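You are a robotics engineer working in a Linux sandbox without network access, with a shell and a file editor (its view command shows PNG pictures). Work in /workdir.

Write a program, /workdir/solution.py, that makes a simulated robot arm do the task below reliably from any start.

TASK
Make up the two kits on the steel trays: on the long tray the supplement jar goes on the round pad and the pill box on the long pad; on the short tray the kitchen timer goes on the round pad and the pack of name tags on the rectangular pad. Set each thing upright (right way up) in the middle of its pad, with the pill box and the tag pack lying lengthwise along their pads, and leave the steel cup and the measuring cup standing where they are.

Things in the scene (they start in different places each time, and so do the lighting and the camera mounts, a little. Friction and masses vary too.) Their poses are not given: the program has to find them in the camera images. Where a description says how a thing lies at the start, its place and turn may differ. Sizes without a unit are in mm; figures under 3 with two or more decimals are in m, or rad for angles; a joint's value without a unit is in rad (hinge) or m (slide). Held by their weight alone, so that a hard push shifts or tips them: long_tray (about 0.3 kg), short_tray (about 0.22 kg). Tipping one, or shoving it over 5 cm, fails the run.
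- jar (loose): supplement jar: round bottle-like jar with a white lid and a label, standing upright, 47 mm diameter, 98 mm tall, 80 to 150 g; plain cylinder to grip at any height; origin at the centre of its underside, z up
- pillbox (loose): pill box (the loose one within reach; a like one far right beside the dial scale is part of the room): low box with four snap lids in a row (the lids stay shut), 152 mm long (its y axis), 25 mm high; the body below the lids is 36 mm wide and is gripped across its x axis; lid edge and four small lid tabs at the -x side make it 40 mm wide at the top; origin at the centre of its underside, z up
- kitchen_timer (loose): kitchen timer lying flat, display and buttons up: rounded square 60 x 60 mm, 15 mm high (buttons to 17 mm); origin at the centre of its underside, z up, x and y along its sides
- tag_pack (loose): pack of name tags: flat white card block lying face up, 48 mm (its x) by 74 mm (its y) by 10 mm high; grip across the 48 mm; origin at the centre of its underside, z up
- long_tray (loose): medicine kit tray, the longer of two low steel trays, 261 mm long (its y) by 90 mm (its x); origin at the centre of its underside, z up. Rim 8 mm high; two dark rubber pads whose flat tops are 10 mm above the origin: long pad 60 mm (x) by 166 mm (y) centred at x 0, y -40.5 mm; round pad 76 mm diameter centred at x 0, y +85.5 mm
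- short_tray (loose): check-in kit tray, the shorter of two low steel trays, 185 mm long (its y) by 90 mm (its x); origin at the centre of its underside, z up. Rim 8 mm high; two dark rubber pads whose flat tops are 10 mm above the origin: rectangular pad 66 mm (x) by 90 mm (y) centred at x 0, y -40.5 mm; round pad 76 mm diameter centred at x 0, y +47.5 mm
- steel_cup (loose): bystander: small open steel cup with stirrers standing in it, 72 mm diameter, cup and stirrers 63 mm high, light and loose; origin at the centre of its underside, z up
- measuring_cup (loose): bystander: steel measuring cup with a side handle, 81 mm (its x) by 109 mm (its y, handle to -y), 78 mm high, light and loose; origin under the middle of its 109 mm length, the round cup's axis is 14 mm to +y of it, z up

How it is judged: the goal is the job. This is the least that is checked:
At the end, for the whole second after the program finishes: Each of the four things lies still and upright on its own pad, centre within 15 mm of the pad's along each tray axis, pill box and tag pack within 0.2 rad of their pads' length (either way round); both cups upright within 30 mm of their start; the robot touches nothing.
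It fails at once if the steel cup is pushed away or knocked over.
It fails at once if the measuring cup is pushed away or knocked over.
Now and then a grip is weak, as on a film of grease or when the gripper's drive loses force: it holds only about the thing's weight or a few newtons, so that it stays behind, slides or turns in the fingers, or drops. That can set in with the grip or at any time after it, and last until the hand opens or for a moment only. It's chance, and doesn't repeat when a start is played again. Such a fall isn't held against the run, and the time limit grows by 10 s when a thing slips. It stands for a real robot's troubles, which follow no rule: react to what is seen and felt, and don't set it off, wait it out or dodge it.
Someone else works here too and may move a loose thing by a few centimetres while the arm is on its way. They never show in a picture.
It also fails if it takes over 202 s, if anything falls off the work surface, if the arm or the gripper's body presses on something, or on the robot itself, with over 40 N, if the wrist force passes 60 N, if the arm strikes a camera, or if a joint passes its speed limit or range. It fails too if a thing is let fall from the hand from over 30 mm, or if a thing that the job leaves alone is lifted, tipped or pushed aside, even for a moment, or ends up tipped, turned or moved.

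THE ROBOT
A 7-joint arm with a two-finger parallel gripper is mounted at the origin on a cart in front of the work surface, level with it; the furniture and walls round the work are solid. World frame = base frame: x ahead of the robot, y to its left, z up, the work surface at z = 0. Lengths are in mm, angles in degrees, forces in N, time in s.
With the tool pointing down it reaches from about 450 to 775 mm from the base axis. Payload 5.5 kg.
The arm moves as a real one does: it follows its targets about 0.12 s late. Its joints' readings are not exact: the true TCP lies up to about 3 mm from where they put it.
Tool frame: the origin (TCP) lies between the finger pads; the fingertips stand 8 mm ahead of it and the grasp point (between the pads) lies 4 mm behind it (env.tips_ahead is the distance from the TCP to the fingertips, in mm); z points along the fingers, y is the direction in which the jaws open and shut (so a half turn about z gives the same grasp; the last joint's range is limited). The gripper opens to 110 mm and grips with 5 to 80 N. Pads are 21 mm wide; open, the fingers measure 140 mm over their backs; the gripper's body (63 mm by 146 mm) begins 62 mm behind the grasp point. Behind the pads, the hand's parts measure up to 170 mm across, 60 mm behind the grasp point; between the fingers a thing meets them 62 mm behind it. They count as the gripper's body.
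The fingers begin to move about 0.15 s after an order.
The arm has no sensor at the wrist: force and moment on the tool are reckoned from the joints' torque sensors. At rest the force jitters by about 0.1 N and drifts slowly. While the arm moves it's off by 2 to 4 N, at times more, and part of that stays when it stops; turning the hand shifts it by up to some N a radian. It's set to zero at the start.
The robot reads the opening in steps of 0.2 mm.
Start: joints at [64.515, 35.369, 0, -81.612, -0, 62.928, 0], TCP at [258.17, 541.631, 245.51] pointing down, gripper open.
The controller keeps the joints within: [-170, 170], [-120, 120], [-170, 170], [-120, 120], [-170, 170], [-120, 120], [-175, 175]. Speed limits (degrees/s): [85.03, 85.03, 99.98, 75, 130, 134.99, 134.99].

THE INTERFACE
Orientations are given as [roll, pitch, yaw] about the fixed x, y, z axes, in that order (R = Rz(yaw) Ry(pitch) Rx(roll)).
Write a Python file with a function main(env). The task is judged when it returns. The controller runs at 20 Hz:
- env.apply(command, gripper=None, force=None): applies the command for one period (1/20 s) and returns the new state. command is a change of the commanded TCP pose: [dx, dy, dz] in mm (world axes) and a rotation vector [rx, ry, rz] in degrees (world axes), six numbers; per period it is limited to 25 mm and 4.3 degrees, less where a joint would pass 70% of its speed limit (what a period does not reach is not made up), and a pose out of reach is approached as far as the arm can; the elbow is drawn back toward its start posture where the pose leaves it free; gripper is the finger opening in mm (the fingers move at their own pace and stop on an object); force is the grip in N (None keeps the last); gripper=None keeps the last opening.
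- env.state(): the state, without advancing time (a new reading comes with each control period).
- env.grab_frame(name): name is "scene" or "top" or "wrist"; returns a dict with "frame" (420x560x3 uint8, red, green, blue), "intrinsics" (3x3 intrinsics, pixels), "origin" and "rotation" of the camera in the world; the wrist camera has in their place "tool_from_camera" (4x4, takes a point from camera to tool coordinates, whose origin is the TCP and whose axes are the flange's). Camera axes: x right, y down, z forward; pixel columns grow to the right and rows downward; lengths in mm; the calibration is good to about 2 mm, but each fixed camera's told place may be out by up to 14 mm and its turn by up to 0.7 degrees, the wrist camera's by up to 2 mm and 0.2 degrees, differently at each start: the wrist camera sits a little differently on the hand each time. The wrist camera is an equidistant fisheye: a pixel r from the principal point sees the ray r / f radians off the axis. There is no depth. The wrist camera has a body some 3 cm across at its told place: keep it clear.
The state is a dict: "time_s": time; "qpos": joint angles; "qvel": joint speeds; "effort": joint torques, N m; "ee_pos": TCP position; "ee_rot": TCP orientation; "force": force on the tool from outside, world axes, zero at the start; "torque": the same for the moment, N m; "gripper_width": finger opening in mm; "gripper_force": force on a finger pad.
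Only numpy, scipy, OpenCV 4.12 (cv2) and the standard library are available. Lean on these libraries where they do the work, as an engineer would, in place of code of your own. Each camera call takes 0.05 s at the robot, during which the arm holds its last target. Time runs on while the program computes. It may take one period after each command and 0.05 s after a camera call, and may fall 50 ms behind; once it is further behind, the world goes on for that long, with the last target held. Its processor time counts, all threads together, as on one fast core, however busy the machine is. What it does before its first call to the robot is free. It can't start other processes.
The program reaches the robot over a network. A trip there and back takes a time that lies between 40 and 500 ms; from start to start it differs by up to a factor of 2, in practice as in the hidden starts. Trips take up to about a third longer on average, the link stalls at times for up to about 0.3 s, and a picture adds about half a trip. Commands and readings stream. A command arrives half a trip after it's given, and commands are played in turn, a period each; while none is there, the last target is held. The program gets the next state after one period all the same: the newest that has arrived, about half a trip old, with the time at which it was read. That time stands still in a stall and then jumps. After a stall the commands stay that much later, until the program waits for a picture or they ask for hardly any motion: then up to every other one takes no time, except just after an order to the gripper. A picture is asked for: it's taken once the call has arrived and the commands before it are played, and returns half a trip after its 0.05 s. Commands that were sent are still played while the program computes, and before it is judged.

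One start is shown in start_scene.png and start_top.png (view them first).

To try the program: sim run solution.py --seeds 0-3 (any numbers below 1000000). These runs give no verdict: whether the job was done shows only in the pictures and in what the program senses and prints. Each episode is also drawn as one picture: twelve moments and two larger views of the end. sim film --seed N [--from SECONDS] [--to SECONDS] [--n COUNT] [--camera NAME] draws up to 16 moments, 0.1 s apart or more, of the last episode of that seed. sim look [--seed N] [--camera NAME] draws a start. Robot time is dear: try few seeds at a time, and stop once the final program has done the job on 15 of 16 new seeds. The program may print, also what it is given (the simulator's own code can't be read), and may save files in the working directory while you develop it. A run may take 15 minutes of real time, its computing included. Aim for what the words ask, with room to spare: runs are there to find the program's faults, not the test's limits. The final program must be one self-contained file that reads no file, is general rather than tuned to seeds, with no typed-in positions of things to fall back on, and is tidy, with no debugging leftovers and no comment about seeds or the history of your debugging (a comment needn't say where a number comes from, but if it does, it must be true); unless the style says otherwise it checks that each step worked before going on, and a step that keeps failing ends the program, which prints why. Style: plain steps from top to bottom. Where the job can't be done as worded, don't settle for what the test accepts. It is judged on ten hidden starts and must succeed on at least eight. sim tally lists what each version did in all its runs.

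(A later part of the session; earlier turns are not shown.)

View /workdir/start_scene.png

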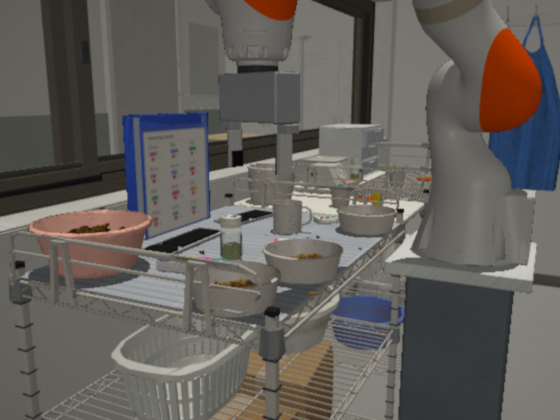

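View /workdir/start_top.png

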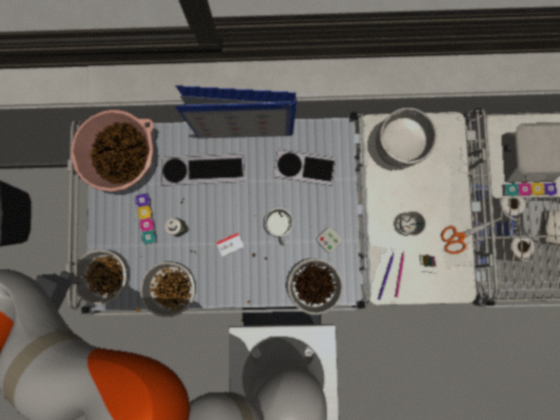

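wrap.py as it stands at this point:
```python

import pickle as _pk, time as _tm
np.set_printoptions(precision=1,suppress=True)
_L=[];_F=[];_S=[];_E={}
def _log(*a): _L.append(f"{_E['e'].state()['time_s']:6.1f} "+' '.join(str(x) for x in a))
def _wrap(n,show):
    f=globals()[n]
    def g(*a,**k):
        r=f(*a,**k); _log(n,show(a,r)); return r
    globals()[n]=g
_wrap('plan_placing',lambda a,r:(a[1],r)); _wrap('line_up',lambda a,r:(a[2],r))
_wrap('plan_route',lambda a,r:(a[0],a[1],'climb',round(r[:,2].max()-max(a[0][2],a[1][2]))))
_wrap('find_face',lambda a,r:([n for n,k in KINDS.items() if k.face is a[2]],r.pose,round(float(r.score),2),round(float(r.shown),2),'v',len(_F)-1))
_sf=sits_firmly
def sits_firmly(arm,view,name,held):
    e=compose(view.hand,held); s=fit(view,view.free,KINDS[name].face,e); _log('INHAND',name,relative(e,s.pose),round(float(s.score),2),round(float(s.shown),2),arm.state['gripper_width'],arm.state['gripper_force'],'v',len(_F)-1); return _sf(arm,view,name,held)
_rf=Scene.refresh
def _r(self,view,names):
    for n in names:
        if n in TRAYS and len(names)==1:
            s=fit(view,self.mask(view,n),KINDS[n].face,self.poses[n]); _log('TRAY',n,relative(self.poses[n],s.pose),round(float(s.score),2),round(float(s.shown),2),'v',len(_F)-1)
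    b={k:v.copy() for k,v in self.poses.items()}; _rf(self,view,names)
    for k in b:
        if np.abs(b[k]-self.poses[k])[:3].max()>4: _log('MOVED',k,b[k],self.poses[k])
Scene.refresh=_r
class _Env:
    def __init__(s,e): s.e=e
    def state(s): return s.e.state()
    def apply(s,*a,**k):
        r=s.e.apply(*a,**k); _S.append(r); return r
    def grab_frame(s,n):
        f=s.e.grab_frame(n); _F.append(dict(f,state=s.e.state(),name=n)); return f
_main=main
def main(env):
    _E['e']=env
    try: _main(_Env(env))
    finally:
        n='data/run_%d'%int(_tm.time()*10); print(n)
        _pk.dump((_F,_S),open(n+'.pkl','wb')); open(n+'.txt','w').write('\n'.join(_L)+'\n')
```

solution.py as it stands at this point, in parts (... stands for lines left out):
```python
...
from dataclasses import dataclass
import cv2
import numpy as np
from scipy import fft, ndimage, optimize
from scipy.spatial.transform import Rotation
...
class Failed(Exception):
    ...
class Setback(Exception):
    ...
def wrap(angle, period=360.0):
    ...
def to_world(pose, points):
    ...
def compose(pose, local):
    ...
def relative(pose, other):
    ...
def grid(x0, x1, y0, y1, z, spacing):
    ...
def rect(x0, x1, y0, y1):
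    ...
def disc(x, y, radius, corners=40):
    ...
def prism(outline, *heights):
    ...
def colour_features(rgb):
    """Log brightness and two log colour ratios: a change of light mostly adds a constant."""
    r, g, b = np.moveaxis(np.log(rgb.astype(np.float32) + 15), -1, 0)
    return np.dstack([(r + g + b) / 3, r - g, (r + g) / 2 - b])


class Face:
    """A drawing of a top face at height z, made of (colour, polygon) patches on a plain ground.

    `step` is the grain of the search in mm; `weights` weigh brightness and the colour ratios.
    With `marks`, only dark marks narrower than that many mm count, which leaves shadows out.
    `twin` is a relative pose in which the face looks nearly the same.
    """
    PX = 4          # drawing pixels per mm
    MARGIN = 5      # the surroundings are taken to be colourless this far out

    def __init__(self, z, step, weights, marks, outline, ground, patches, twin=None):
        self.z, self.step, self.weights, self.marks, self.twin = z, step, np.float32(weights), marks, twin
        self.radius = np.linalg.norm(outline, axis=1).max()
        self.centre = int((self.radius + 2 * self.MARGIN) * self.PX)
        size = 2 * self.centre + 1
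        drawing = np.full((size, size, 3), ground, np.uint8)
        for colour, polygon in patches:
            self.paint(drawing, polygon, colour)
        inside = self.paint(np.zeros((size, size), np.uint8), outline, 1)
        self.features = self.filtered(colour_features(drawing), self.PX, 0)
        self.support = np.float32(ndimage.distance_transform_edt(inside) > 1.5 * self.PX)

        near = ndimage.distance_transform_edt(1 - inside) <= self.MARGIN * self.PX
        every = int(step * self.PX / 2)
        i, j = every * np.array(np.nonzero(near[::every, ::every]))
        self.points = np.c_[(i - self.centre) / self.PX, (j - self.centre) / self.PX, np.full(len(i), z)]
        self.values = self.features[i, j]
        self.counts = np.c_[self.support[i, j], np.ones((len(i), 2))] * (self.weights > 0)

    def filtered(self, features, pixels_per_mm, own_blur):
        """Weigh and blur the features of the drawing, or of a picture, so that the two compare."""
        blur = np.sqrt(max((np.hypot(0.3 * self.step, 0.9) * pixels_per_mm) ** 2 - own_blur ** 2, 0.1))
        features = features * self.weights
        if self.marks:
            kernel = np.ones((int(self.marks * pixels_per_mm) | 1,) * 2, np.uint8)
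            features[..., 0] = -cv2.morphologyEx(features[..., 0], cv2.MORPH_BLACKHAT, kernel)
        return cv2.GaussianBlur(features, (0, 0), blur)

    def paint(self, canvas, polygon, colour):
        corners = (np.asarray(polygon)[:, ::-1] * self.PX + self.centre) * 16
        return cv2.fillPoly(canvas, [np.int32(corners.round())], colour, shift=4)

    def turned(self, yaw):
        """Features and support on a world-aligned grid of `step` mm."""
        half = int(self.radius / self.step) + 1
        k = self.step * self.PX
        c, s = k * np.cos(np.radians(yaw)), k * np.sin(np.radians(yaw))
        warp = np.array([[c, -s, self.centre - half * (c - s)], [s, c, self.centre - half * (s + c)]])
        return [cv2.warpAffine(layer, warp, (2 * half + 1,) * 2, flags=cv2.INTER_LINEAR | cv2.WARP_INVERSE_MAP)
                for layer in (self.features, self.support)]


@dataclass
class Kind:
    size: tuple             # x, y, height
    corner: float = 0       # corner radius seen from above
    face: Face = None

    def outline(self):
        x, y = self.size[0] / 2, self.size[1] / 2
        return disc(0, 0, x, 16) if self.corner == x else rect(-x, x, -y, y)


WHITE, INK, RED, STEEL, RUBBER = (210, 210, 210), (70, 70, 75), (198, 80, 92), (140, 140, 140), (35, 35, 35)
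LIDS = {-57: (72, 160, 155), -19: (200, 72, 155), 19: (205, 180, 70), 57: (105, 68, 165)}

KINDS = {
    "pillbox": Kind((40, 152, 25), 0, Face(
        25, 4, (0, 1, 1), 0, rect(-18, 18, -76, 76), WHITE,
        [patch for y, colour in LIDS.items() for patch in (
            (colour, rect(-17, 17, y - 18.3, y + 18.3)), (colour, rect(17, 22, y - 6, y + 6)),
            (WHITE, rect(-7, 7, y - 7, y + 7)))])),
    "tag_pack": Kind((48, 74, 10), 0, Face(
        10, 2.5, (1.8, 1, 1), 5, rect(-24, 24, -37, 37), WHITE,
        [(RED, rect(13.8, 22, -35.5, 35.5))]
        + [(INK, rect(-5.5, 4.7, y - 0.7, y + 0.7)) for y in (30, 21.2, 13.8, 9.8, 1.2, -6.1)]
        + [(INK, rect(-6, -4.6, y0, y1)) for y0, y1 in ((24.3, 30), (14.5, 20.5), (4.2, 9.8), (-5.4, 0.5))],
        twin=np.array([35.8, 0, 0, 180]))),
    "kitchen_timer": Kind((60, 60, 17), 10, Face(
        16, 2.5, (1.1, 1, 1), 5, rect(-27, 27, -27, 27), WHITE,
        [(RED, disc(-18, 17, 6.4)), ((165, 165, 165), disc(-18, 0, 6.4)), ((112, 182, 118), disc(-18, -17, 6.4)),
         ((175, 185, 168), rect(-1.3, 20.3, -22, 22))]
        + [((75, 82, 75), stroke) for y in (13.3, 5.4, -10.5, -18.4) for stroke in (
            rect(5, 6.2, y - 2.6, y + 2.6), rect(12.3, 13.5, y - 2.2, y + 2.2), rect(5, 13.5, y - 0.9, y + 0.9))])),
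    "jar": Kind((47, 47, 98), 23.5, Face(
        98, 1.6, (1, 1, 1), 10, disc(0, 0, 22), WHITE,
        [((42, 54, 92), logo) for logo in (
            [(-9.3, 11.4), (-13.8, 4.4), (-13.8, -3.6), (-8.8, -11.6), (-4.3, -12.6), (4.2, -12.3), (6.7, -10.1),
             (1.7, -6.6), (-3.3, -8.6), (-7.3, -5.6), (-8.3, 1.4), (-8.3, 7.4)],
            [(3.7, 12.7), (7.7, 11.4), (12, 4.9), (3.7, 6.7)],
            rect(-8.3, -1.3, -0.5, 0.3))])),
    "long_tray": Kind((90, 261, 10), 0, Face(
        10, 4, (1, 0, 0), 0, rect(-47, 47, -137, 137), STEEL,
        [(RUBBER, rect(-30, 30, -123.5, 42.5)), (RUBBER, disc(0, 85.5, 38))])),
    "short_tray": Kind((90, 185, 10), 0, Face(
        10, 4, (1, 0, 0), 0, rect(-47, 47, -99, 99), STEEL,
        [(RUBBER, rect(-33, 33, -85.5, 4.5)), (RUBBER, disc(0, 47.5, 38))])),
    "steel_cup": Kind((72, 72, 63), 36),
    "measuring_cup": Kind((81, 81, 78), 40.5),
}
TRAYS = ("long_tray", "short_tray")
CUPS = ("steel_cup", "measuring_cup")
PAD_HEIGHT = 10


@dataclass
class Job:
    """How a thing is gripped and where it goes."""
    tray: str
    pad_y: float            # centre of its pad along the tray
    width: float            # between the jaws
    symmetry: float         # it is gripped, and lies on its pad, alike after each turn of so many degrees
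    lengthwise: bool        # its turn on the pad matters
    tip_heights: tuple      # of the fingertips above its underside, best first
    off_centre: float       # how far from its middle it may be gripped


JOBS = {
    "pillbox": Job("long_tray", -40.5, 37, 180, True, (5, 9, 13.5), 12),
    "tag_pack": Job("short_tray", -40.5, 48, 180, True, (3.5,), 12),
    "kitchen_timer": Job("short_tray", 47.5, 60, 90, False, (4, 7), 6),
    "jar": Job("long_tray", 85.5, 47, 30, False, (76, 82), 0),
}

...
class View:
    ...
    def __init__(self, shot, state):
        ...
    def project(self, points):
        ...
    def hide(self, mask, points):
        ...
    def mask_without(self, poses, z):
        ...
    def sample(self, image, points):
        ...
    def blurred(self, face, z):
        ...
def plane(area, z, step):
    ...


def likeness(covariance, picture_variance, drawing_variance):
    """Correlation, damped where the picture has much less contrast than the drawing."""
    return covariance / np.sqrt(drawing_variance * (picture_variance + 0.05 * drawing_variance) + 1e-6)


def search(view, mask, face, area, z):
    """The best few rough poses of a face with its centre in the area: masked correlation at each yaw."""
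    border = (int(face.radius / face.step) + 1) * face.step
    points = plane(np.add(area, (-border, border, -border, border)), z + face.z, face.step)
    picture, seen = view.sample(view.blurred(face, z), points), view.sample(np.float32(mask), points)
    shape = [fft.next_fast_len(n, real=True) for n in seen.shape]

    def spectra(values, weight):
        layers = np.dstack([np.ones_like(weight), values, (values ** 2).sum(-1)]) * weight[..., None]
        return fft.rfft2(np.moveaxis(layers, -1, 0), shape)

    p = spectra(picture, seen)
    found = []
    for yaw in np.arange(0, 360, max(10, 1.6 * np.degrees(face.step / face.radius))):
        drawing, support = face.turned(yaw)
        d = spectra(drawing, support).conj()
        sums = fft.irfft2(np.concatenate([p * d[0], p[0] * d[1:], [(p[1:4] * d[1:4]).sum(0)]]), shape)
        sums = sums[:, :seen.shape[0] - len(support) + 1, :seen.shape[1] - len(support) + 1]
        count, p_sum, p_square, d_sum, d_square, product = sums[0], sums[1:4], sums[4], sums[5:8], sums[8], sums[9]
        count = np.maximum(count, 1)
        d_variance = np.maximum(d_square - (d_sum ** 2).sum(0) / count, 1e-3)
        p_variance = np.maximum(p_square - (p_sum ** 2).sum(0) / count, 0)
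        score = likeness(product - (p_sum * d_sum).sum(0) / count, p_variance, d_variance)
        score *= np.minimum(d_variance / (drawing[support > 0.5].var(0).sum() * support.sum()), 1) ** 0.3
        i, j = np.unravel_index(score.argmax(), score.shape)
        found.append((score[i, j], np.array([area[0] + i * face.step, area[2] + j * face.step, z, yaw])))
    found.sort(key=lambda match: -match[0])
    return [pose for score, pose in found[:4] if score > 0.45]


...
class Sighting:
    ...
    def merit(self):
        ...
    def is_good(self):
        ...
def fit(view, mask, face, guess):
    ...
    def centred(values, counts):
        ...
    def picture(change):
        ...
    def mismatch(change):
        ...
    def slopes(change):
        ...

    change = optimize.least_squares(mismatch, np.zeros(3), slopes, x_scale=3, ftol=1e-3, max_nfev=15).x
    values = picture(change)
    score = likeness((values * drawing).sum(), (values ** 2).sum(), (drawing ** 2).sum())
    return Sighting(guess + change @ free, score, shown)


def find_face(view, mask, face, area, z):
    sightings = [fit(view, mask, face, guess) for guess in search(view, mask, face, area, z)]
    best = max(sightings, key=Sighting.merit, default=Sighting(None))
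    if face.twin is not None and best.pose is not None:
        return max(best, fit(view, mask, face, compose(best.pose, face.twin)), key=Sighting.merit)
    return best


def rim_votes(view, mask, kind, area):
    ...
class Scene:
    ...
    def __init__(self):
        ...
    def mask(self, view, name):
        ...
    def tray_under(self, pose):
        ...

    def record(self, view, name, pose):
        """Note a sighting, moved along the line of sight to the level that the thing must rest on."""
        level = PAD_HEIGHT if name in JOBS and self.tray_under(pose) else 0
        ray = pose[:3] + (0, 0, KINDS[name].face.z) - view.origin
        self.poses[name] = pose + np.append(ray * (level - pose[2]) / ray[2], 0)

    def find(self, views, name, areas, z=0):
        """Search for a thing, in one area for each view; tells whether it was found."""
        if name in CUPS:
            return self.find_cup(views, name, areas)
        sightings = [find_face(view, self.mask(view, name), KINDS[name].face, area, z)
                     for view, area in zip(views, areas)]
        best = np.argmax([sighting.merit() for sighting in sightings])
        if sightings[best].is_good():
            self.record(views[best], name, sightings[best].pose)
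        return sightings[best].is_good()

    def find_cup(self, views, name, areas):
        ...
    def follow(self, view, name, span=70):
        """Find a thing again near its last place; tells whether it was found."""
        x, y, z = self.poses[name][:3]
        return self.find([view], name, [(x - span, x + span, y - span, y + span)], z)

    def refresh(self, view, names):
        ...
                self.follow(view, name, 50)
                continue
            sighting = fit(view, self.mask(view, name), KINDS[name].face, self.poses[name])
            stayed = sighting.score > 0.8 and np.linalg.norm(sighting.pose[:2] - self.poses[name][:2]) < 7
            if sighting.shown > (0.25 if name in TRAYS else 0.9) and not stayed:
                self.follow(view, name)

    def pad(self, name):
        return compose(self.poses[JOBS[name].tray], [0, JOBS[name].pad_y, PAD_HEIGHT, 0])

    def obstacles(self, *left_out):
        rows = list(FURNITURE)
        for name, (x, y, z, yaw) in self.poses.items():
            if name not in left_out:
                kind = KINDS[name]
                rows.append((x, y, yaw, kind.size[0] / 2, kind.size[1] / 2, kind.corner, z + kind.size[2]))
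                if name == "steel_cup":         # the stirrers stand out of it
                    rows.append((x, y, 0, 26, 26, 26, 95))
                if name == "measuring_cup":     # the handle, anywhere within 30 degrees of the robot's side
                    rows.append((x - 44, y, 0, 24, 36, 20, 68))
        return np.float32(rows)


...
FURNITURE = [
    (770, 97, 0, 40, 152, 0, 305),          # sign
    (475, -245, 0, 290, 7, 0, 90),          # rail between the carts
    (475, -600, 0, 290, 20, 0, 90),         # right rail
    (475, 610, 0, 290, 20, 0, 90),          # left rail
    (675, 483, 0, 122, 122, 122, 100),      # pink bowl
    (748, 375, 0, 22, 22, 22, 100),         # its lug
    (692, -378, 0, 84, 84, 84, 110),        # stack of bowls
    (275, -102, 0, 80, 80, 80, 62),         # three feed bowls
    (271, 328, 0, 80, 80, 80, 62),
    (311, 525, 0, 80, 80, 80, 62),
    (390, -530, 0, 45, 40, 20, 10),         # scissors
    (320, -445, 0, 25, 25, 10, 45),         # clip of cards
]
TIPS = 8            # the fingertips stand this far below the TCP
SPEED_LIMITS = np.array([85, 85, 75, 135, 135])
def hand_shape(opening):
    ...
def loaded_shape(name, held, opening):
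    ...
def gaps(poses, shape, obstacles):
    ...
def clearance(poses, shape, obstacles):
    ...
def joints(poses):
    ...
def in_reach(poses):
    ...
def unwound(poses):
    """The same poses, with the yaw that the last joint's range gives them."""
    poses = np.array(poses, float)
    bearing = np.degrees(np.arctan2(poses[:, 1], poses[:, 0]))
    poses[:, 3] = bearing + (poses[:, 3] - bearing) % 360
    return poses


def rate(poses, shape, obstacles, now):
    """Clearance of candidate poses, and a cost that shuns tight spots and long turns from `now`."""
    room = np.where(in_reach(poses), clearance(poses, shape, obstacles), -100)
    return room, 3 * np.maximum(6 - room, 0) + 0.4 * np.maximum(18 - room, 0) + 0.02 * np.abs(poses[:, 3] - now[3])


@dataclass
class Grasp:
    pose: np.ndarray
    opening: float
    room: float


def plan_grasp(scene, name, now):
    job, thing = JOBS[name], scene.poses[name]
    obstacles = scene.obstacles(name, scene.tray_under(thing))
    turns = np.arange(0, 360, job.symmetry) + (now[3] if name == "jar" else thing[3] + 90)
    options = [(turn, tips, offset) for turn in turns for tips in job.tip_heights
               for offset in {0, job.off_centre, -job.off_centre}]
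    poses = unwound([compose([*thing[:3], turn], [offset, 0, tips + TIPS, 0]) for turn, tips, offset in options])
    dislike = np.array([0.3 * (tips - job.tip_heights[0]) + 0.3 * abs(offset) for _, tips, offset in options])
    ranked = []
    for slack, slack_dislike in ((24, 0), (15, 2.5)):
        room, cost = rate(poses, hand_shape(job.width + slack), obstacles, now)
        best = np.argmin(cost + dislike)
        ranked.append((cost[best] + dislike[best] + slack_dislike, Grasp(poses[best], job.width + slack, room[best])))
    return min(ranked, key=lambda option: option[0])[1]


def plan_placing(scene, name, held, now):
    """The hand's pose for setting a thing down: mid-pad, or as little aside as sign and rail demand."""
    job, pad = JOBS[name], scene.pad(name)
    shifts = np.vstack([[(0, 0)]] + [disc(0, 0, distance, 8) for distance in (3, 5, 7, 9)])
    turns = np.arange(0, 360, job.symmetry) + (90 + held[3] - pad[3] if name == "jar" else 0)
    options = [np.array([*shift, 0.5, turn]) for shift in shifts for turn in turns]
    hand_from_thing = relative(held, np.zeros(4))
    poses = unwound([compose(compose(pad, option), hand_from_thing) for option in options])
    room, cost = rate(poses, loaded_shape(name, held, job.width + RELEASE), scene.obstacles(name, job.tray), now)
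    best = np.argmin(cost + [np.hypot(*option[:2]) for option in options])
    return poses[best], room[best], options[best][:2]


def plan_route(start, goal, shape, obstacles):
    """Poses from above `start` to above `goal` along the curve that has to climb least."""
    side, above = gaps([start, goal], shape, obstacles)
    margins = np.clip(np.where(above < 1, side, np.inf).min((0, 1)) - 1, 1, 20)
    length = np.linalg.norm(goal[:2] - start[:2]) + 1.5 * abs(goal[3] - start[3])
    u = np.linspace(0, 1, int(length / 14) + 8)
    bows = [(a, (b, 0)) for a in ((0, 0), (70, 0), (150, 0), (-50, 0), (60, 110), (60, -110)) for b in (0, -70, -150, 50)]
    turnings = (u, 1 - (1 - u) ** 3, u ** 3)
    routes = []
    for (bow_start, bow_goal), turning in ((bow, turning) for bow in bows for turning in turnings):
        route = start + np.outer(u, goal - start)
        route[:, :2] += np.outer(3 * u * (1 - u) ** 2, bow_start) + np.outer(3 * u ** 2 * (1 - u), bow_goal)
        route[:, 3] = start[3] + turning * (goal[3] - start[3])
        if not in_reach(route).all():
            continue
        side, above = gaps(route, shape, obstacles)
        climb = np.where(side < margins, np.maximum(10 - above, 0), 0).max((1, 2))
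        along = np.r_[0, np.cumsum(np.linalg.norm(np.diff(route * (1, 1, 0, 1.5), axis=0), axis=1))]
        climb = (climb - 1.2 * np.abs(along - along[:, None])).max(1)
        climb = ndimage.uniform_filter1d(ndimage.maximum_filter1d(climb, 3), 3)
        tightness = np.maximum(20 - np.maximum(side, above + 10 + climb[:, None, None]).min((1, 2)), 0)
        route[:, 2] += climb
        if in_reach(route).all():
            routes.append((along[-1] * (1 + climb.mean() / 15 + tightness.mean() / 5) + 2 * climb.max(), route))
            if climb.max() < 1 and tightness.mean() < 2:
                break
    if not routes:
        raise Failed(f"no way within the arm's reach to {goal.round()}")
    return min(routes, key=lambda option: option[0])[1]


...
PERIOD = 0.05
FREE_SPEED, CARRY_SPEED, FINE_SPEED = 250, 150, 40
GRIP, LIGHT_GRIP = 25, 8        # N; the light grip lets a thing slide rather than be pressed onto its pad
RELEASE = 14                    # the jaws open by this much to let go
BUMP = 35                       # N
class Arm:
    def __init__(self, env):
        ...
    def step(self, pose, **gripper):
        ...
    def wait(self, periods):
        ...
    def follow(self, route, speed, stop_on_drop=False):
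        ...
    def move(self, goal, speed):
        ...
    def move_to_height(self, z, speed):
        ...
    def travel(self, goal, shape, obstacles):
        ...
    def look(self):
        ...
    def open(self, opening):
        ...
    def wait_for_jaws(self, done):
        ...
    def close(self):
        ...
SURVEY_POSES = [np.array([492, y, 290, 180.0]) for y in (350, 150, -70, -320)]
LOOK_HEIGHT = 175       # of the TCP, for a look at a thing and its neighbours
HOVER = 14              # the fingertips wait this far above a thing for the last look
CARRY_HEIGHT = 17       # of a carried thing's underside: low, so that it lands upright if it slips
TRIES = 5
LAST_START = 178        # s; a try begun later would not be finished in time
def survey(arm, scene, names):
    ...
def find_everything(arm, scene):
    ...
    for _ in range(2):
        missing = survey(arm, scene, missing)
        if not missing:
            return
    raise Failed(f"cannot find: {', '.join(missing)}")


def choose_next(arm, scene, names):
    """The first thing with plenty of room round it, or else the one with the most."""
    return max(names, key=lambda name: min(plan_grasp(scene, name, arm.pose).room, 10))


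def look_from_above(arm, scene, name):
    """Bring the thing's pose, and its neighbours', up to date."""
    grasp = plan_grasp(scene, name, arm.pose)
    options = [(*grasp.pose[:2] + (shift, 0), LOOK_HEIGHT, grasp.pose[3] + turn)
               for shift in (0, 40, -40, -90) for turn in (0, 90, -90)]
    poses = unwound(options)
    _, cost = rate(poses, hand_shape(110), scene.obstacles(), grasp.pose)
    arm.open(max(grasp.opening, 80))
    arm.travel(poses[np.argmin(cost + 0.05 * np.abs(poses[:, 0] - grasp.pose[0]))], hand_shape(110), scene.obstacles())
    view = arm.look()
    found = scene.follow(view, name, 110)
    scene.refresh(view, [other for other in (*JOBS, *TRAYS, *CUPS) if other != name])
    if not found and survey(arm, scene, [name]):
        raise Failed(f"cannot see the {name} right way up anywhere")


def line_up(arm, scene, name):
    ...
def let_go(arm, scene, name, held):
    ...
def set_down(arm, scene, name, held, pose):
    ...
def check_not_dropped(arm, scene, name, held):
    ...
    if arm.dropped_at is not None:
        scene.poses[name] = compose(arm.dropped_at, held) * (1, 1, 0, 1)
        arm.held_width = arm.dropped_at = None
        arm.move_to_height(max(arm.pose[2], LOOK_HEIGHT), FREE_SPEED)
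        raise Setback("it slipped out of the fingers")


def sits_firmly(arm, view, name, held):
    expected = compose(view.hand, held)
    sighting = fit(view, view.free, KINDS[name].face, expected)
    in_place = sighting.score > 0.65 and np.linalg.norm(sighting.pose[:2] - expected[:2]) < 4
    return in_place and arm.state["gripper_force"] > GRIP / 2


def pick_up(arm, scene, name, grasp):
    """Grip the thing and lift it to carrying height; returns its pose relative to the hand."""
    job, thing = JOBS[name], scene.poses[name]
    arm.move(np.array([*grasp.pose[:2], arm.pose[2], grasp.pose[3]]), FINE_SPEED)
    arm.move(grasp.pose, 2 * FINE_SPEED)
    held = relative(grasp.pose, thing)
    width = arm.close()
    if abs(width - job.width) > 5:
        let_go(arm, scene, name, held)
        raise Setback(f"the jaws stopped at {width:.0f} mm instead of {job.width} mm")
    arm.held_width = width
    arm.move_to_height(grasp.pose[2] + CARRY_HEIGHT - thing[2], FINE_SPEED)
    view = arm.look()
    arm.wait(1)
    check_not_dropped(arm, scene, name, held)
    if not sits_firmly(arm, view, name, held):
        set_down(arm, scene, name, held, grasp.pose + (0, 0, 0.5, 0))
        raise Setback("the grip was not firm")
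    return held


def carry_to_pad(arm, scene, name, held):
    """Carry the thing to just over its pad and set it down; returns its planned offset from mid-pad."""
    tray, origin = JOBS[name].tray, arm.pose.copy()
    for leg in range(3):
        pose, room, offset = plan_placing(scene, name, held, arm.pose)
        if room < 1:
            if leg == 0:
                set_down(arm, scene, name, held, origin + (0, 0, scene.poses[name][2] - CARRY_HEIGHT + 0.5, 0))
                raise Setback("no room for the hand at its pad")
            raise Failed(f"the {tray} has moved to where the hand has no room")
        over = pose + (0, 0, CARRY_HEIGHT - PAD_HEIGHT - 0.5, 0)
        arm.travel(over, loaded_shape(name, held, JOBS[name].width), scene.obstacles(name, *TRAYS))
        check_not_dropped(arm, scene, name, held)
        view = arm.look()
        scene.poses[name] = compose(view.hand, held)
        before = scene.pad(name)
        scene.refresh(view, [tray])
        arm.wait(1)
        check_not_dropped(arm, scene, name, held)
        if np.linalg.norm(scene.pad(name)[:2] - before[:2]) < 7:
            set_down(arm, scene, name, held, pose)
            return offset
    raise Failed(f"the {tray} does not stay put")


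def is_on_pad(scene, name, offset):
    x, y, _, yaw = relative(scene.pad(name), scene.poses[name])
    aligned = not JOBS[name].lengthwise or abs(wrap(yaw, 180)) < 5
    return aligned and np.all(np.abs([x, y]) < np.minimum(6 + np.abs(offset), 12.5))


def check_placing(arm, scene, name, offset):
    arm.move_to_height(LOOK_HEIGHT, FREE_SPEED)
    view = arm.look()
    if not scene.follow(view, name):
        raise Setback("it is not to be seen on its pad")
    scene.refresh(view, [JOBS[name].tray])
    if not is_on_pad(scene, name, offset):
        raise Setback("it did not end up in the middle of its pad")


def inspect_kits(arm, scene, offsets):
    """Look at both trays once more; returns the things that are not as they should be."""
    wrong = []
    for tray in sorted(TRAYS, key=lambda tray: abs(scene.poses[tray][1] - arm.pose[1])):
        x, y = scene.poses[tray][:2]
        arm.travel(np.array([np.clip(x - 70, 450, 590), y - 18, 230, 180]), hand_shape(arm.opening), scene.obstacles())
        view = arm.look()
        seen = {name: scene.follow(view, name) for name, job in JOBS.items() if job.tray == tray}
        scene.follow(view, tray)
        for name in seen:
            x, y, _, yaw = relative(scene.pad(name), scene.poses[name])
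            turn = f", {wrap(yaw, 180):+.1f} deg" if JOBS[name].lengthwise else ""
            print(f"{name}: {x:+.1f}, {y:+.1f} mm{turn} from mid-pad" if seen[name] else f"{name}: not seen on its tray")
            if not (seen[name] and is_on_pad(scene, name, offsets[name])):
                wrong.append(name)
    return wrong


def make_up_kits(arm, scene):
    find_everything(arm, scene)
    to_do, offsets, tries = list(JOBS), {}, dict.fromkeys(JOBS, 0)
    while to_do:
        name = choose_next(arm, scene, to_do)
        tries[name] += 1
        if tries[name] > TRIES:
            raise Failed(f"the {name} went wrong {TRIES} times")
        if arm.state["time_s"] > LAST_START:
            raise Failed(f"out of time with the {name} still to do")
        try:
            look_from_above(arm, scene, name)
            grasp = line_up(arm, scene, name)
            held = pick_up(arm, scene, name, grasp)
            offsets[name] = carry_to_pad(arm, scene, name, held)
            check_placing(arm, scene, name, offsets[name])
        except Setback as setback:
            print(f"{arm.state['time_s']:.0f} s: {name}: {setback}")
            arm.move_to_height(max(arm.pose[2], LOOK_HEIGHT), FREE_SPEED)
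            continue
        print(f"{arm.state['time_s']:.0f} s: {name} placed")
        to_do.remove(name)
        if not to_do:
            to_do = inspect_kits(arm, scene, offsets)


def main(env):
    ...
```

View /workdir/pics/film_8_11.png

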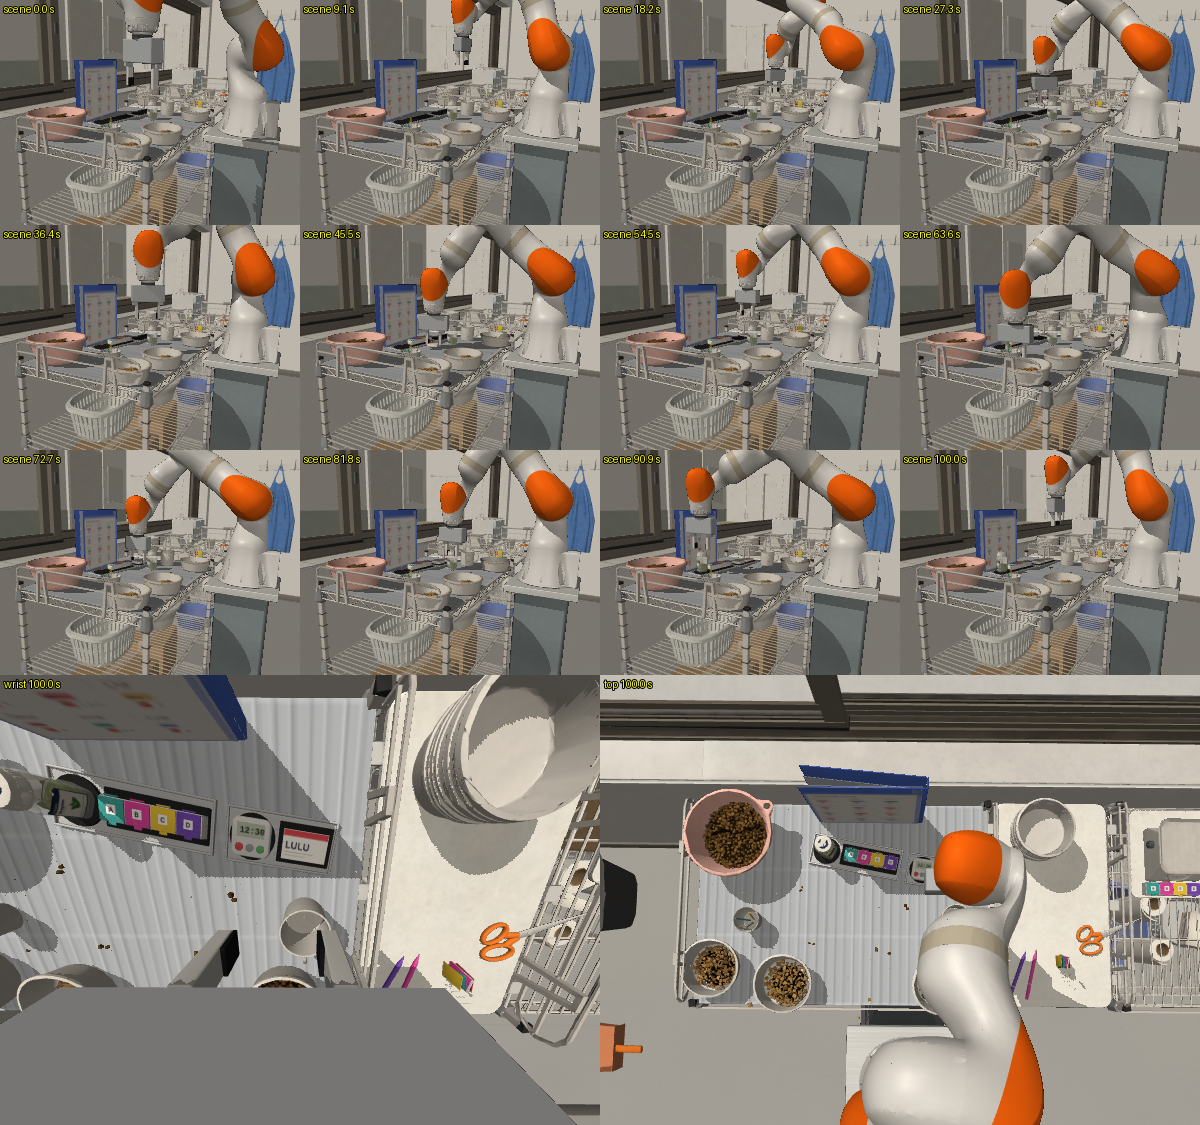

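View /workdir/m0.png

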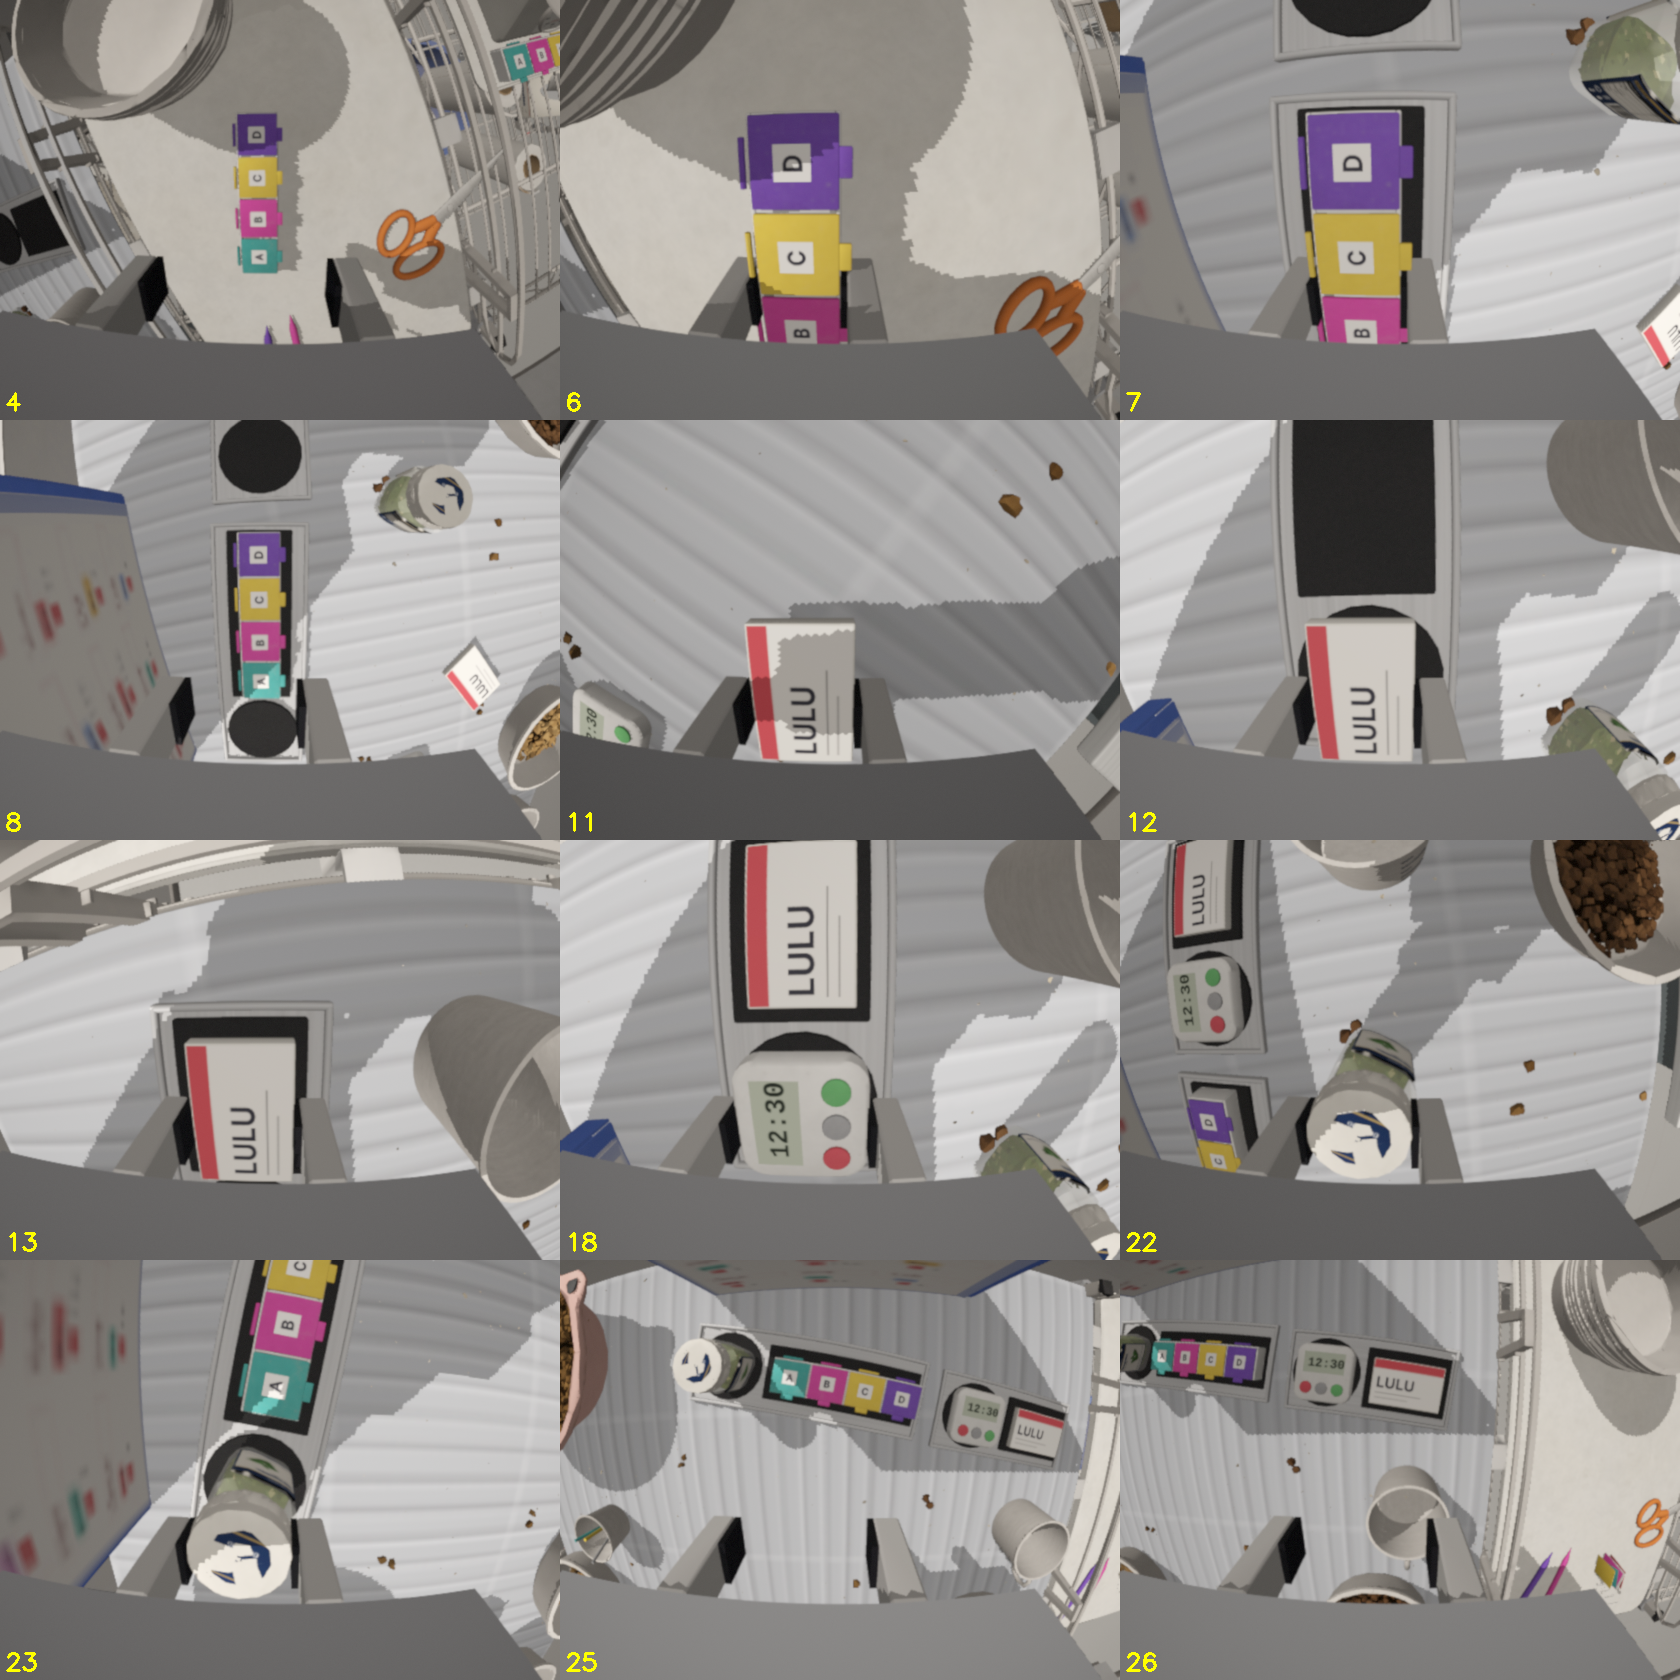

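```bash
cd /workdir; python3 - <<'E'
s=open('solution.py').read()
def R(a,b):
    global s
    assert s.count(a)==1,(s.count(a),a); s=s.replace(a,b)
R('''def search(view, mask, face, area, z):
    """The best few rough poses of a face with its centre in the area: masked correlation at each yaw."""''','''def search(view, mask, face, area, z, yaws):
    """The best few rough poses of a face with its centre in the area: masked correlation at each yaw."""''')
R("np.arange(0, 360, max(10,","np.arange(*yaws, max(10,")
R("def find_face(view, mask, face, area, z):","def find_face(view, mask, face, area, z, yaws):")
R("in search(view, mask, face, area, z)]","in search(view, mask, face, area, z, yaws)]")
R("def find(self, views, name, areas, z=0):","def find(self, views, name, areas, z=0, yaws=(0, 360)):")
R("KINDS[name].face, area, z)\n","KINDS[name].face, area, z, yaws)\n")
i=s.index("        x, y, z = self.poses[name][:3]\n"); j=s.index("    def pad(self")
s=s[:i]+'''        x, y, z, yaw = self.poses[name]
        yaws = (yaw - 30, yaw + 31) if name in TRAYS else (0, 360)
        return self.find([view], name, [(x - span, x + span, y - span, y + span)], z, yaws)

    def confirm(self, view, name):
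        """Like `follow`, but quicker for a thing that has stayed, and content with seeing a part of it."""
        if name not in CUPS:
            sighting = fit(view, self.mask(view, name), KINDS[name].face, self.poses[name])
            if sighting.score > 0.82 and np.linalg.norm(sighting.pose[:2] - self.poses[name][:2]) < 7:
                self.record(view, name, sighting.pose)
                return True
        return self.follow(view, name, 55)

    def in_plain_view(self, view, name):
        """Whether the thing's top lies wholly in the free part of the picture, and not too aslant."""
        top = to_world(self.poses[name], prism(KINDS[name].outline(), KINDS[name].size[2]))
        ray = top.mean(0) - view.origin
        return view.sample(view.free, top).all() and np.hypot(*ray[:2]) < -1.1 * ray[2]

'''+s[j:]
R('''    scene.refresh(view, [other for other in (*JOBS, *TRAYS, *CUPS) if other != name])
''','''    for other in (*JOBS, *TRAYS, *CUPS):
        if other != name and scene.in_plain_view(view, other):
            scene.confirm(view, other)
''')
R("    scene.refresh(view, [JOBS[name].tray])\n","    scene.confirm(view, JOBS[name].tray)\n")
R("        scene.follow(view, tray)\n        for name in seen","        scene.confirm(view, tray)\n        for name in seen")
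i=s.index("    tray, origin = JOBS[name].tray"); j=s.index("def is_on_pad")
s=s[:i]+'''    tray = JOBS[name].tray
    pose, room, offset = plan_placing(scene, name, held)
    if room < 1:
        set_down(arm, scene, name, held, arm.pose + (0, 0, scene.poses[name][2] - CARRY_HEIGHT + 0.5, 0))
        raise Setback("no room for the hand at its pad")
    for _ in range(3):
        over = pose + (0, 0, CARRY_HEIGHT - PAD_HEIGHT - 0.5, 0)
        arm.travel(over, loaded_shape(name, held, JOBS[name].width), scene.obstacles(name, *TRAYS))
        if not scene.confirm(look_while_holding(arm, scene, name, held), tray):
            arm.move_to_height(over[2] + 80, CARRY_SPEED)
            scene.follow(look_while_holding(arm, scene, name, held), tray)
            arm.move(over, CARRY_SPEED / 2)
        pose, room, offset = plan_placing(scene, name, held)
        if room < 1:
            raise Failed(f"the {tray} has moved to where the hand has no room")
        if np.abs(pose - arm.pose)[[0, 1, 3]].max() < 8:
            set_down(arm, scene, name, held, pose)
            return offset
    raise Failed(f"the {tray} does not stay put")


'''+s[j:]
R('''def sits_firmly(''','''def look_while_holding(arm, scene, name, held):
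    check_not_dropped(arm, scene, name, held)
    view = arm.look()
    arm.wait(1)
    check_not_dropped(arm, scene, name, held)
    scene.poses[name] = compose(view.hand, held)
    return view


def sits_firmly(''')
R('''    view = arm.look()
    arm.wait(1)
    check_not_dropped(arm, scene, name, held)
    if not sits_firmly(arm, view, name, held):''','''    if not sits_firmly(arm, look_while_holding(arm, scene, name, held), name, held):''')
R('''def carry_to_pad(arm, scene, name, held):''','''def carry_to_pad(arm, scene, name, held, grasp):''')
R("arm.pose + (0, 0, scene.poses[name][2] - CARRY_HEIGHT + 0.5, 0))","grasp.pose + (0, 0, 0.5, 0))")
R("carry_to_pad(arm, scene, name, held)\n","carry_to_pad(arm, scene, name, held, grasp)\n")
R('''    def obstacles(self''','''    def viewing_yaw(self, name):
        """The hand's yaw that puts the camera over the other half of the tray when at the thing's pad."""
        return (self.poses[JOBS[name].tray][3] + np.copysign(90, JOBS[name].pad_y)) % 360

    def obstacles(self''')
R('''def rate(poses, shape, obstacles, now):
    """Clearance of candidate poses, and a cost that shuns tight spots and long turns from `now`."""''','''def rate(poses, shape, obstacles, yaw):
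    """Clearance of candidate poses, and a cost that shuns tight spots and long turns from `yaw`."""''')
R("0.02 * np.abs(poses[:, 3] - now[3])","0.03 * np.abs(poses[:, 3] - yaw)")
R("def plan_grasp(scene, name, now):","def plan_grasp(scene, name):")
R('(now[3] if name == "jar" else thing[3] + 90)','(0 if name == "jar" else thing[3] + 90)')
R("hand_shape(job.width + slack), obstacles, now)","hand_shape(job.width + slack), obstacles, scene.viewing_yaw(name))")
R("def plan_placing(scene, name, held, now):","def plan_placing(scene, name, held):")
R("    room, cost = rate(poses, loaded_shape(name, held, job.width + RELEASE), scene.obstacles(name, job.tray), now)","    shape = loaded_shape(name, held, job.width + RELEASE)\n    room, cost = rate(poses, shape, scene.obstacles(name, job.tray), scene.viewing_yaw(name))")
s=s.replace("plan_grasp(scene, name, arm.pose)","plan_grasp(scene, name)").replace("choose_next(arm, scene,","choose_next(scene,")
R("scene.obstacles(), grasp.pose)","scene.obstacles(), grasp.pose[3])")
R("climb.mean() / 15 + tightness.mean() / 5","climb.mean() / 5 + tightness.mean() / 5")
R('Job("long_tray", -40.5, 37,','Job("long_tray", -40.5, 36,')
open('solution.py','w').write(s)
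w=open('wrap.py').read()
i=w.index('_rf=Scene'); j=w.index('class _Env')
w=w[:i]+'''_rf=Scene.confirm
def _r(self,view,n):
    b=self.poses[n].copy()
    s=fit(view,self.mask(view,n),KINDS[n].face,b) if n in TRAYS else Sighting(b)
    r=_rf(self,view,n)
    if n in TRAYS or not r or np.abs(b-self.poses[n])[:3].max()>4: _log('CONFIRM',n,r,relative(b,self.poses[n]),round(float(s.score),2),round(float(s.shown),2),'v',len(_F)-1)
    return r
Scene.confirm=_r
'''+w[j:]
w=w.replace("_wrap('find_face'","_fe=find_everything\ndef find_everything(arm,scene):\n    _fe(arm,scene); del _L[:]; _log(scene.poses)\n_wrap('find_face'")
w=w.replace("_wrap('plan_route',lambda a,r:(a[0],a[1],'climb',round(r[:,2].max()-max(a[0][2],a[1][2]))))","_wrap('plan_route',lambda a,r:f'{a[1]} climb {round(r[:,2].max()-max(a[0][2],a[1][2]))}')")
open('wrap.py','w').write(w)
E
cat solution.py wrap.py > dbg.py; time sim run dbg.py --seeds 16,20,36,27 || echo fail
```

```text
seed 16: ran (96.92 s, 6.9 s of it while the program computed)
  peaks (forces smoothed over 0.04 s; joint_speed as a share of its limit): {'wrist_N': 21.14, 'joint_speed': 0.51}; upsets: ['pillbox was moved 20 mm at 14.3 s']
  printed:
    30 s: pillbox placed
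    46 s: tag_pack placed
    57 s: kitchen_timer: it slipped out of the fingers
    74 s: kitchen_timer placed
    89 s: jar placed
    pillbox: +0.2, +10.0 mm, +0.2 deg from mid-pad
    jar: -0.9, -0.7 mm from mid-pad
    tag_pack: +1.0, +1.0 mm, +0.9 deg from mid-pad
    kitchen_timer: +0.4, -1.0 mm from mid-pad
    Both kits are made up.
    data/run_17992148359
seed 20: ran (97.0 s, 6.91 s of it while the program computed)
  peaks (forces smoothed over 0.04 s; joint_speed as a share of its limit): {'wrist_N': 3.43, 'joint_speed': 0.51}; upsets: ['pillbox was moved 26 mm at 17.9 s']
  printed:
    37 s: pillbox placed
    54 s: tag_pack placed
    72 s: kitchen_timer placed
    89 s: jar placed
    pillbox: -0.4, +10.1 mm, -0.2 deg from mid-pad
    jar: -0.3, +0.3 mm from mid-pad
    tag_pack: +1.3, +0.7 mm, -0.2 deg from mid-pad
    kitchen_timer: -0.8, +0.0 mm from mid-pad
    Both kits are made up.
    data/run_17992148243
seed 36: ran (84.88 s, 6.36 s of it while the program computed)
  peaks (forces smoothed over 0.04 s; joint_speed as a share of its limit): {'wrist_N': 7.73, 'joint_speed': 0.51}
  printed:
    24 s: tag_pack: the grip was not firm
    39 s: tag_pack placed
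    56 s: kitchen_timer placed
    72 s: jar placed
    77 s: pillbox: no room for the hand round it
    79 s: pillbox: no room for the hand round it
    80 s: pillbox: no room for the hand round it
    82 s: pillbox: no room for the hand round it
    83 s: pillbox: no room for the hand round it
    Stopped: the pillbox went wrong 5 times
    data/run_17992148253
seed 27: ran (93.48 s, 6.89 s of it while the program computed)
  peaks (forces smoothed over 0.04 s; joint_speed as a share of its limit): {'wrist_N': 6.12, 'joint_speed': 0.48}; upsets: ['pillbox was moved 32 mm at 3.2 s']
  printed:
    29 s: tag_pack placed
    48 s: kitchen_timer placed
    63 s: jar placed
    86 s: pillbox placed
    pillbox: +0.5, +0.1 mm, +0.2 deg from mid-pad
    jar: -2.2, -0.7 mm from mid-pad
    tag_pack: +3.8, +0.3 mm, +1.8 deg from mid-pad
    kitchen_timer: -0.4, -0.2 mm from mid-pad
    Both kits are made up.
    data/run_17992148276
seed 16 drawn, picture: /workdir/pics/film_12_16.png
seed 20 drawn, picture: /workdir/pics/film_12_20.png
seed 27 drawn, picture: /workdir/pics/film_12_27.png
seed 36 drawn, picture: /workdir/pics/film_12_36.png
4 run

real	1m18.885s
user	0m0.023s
sys	0m0.003s
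```

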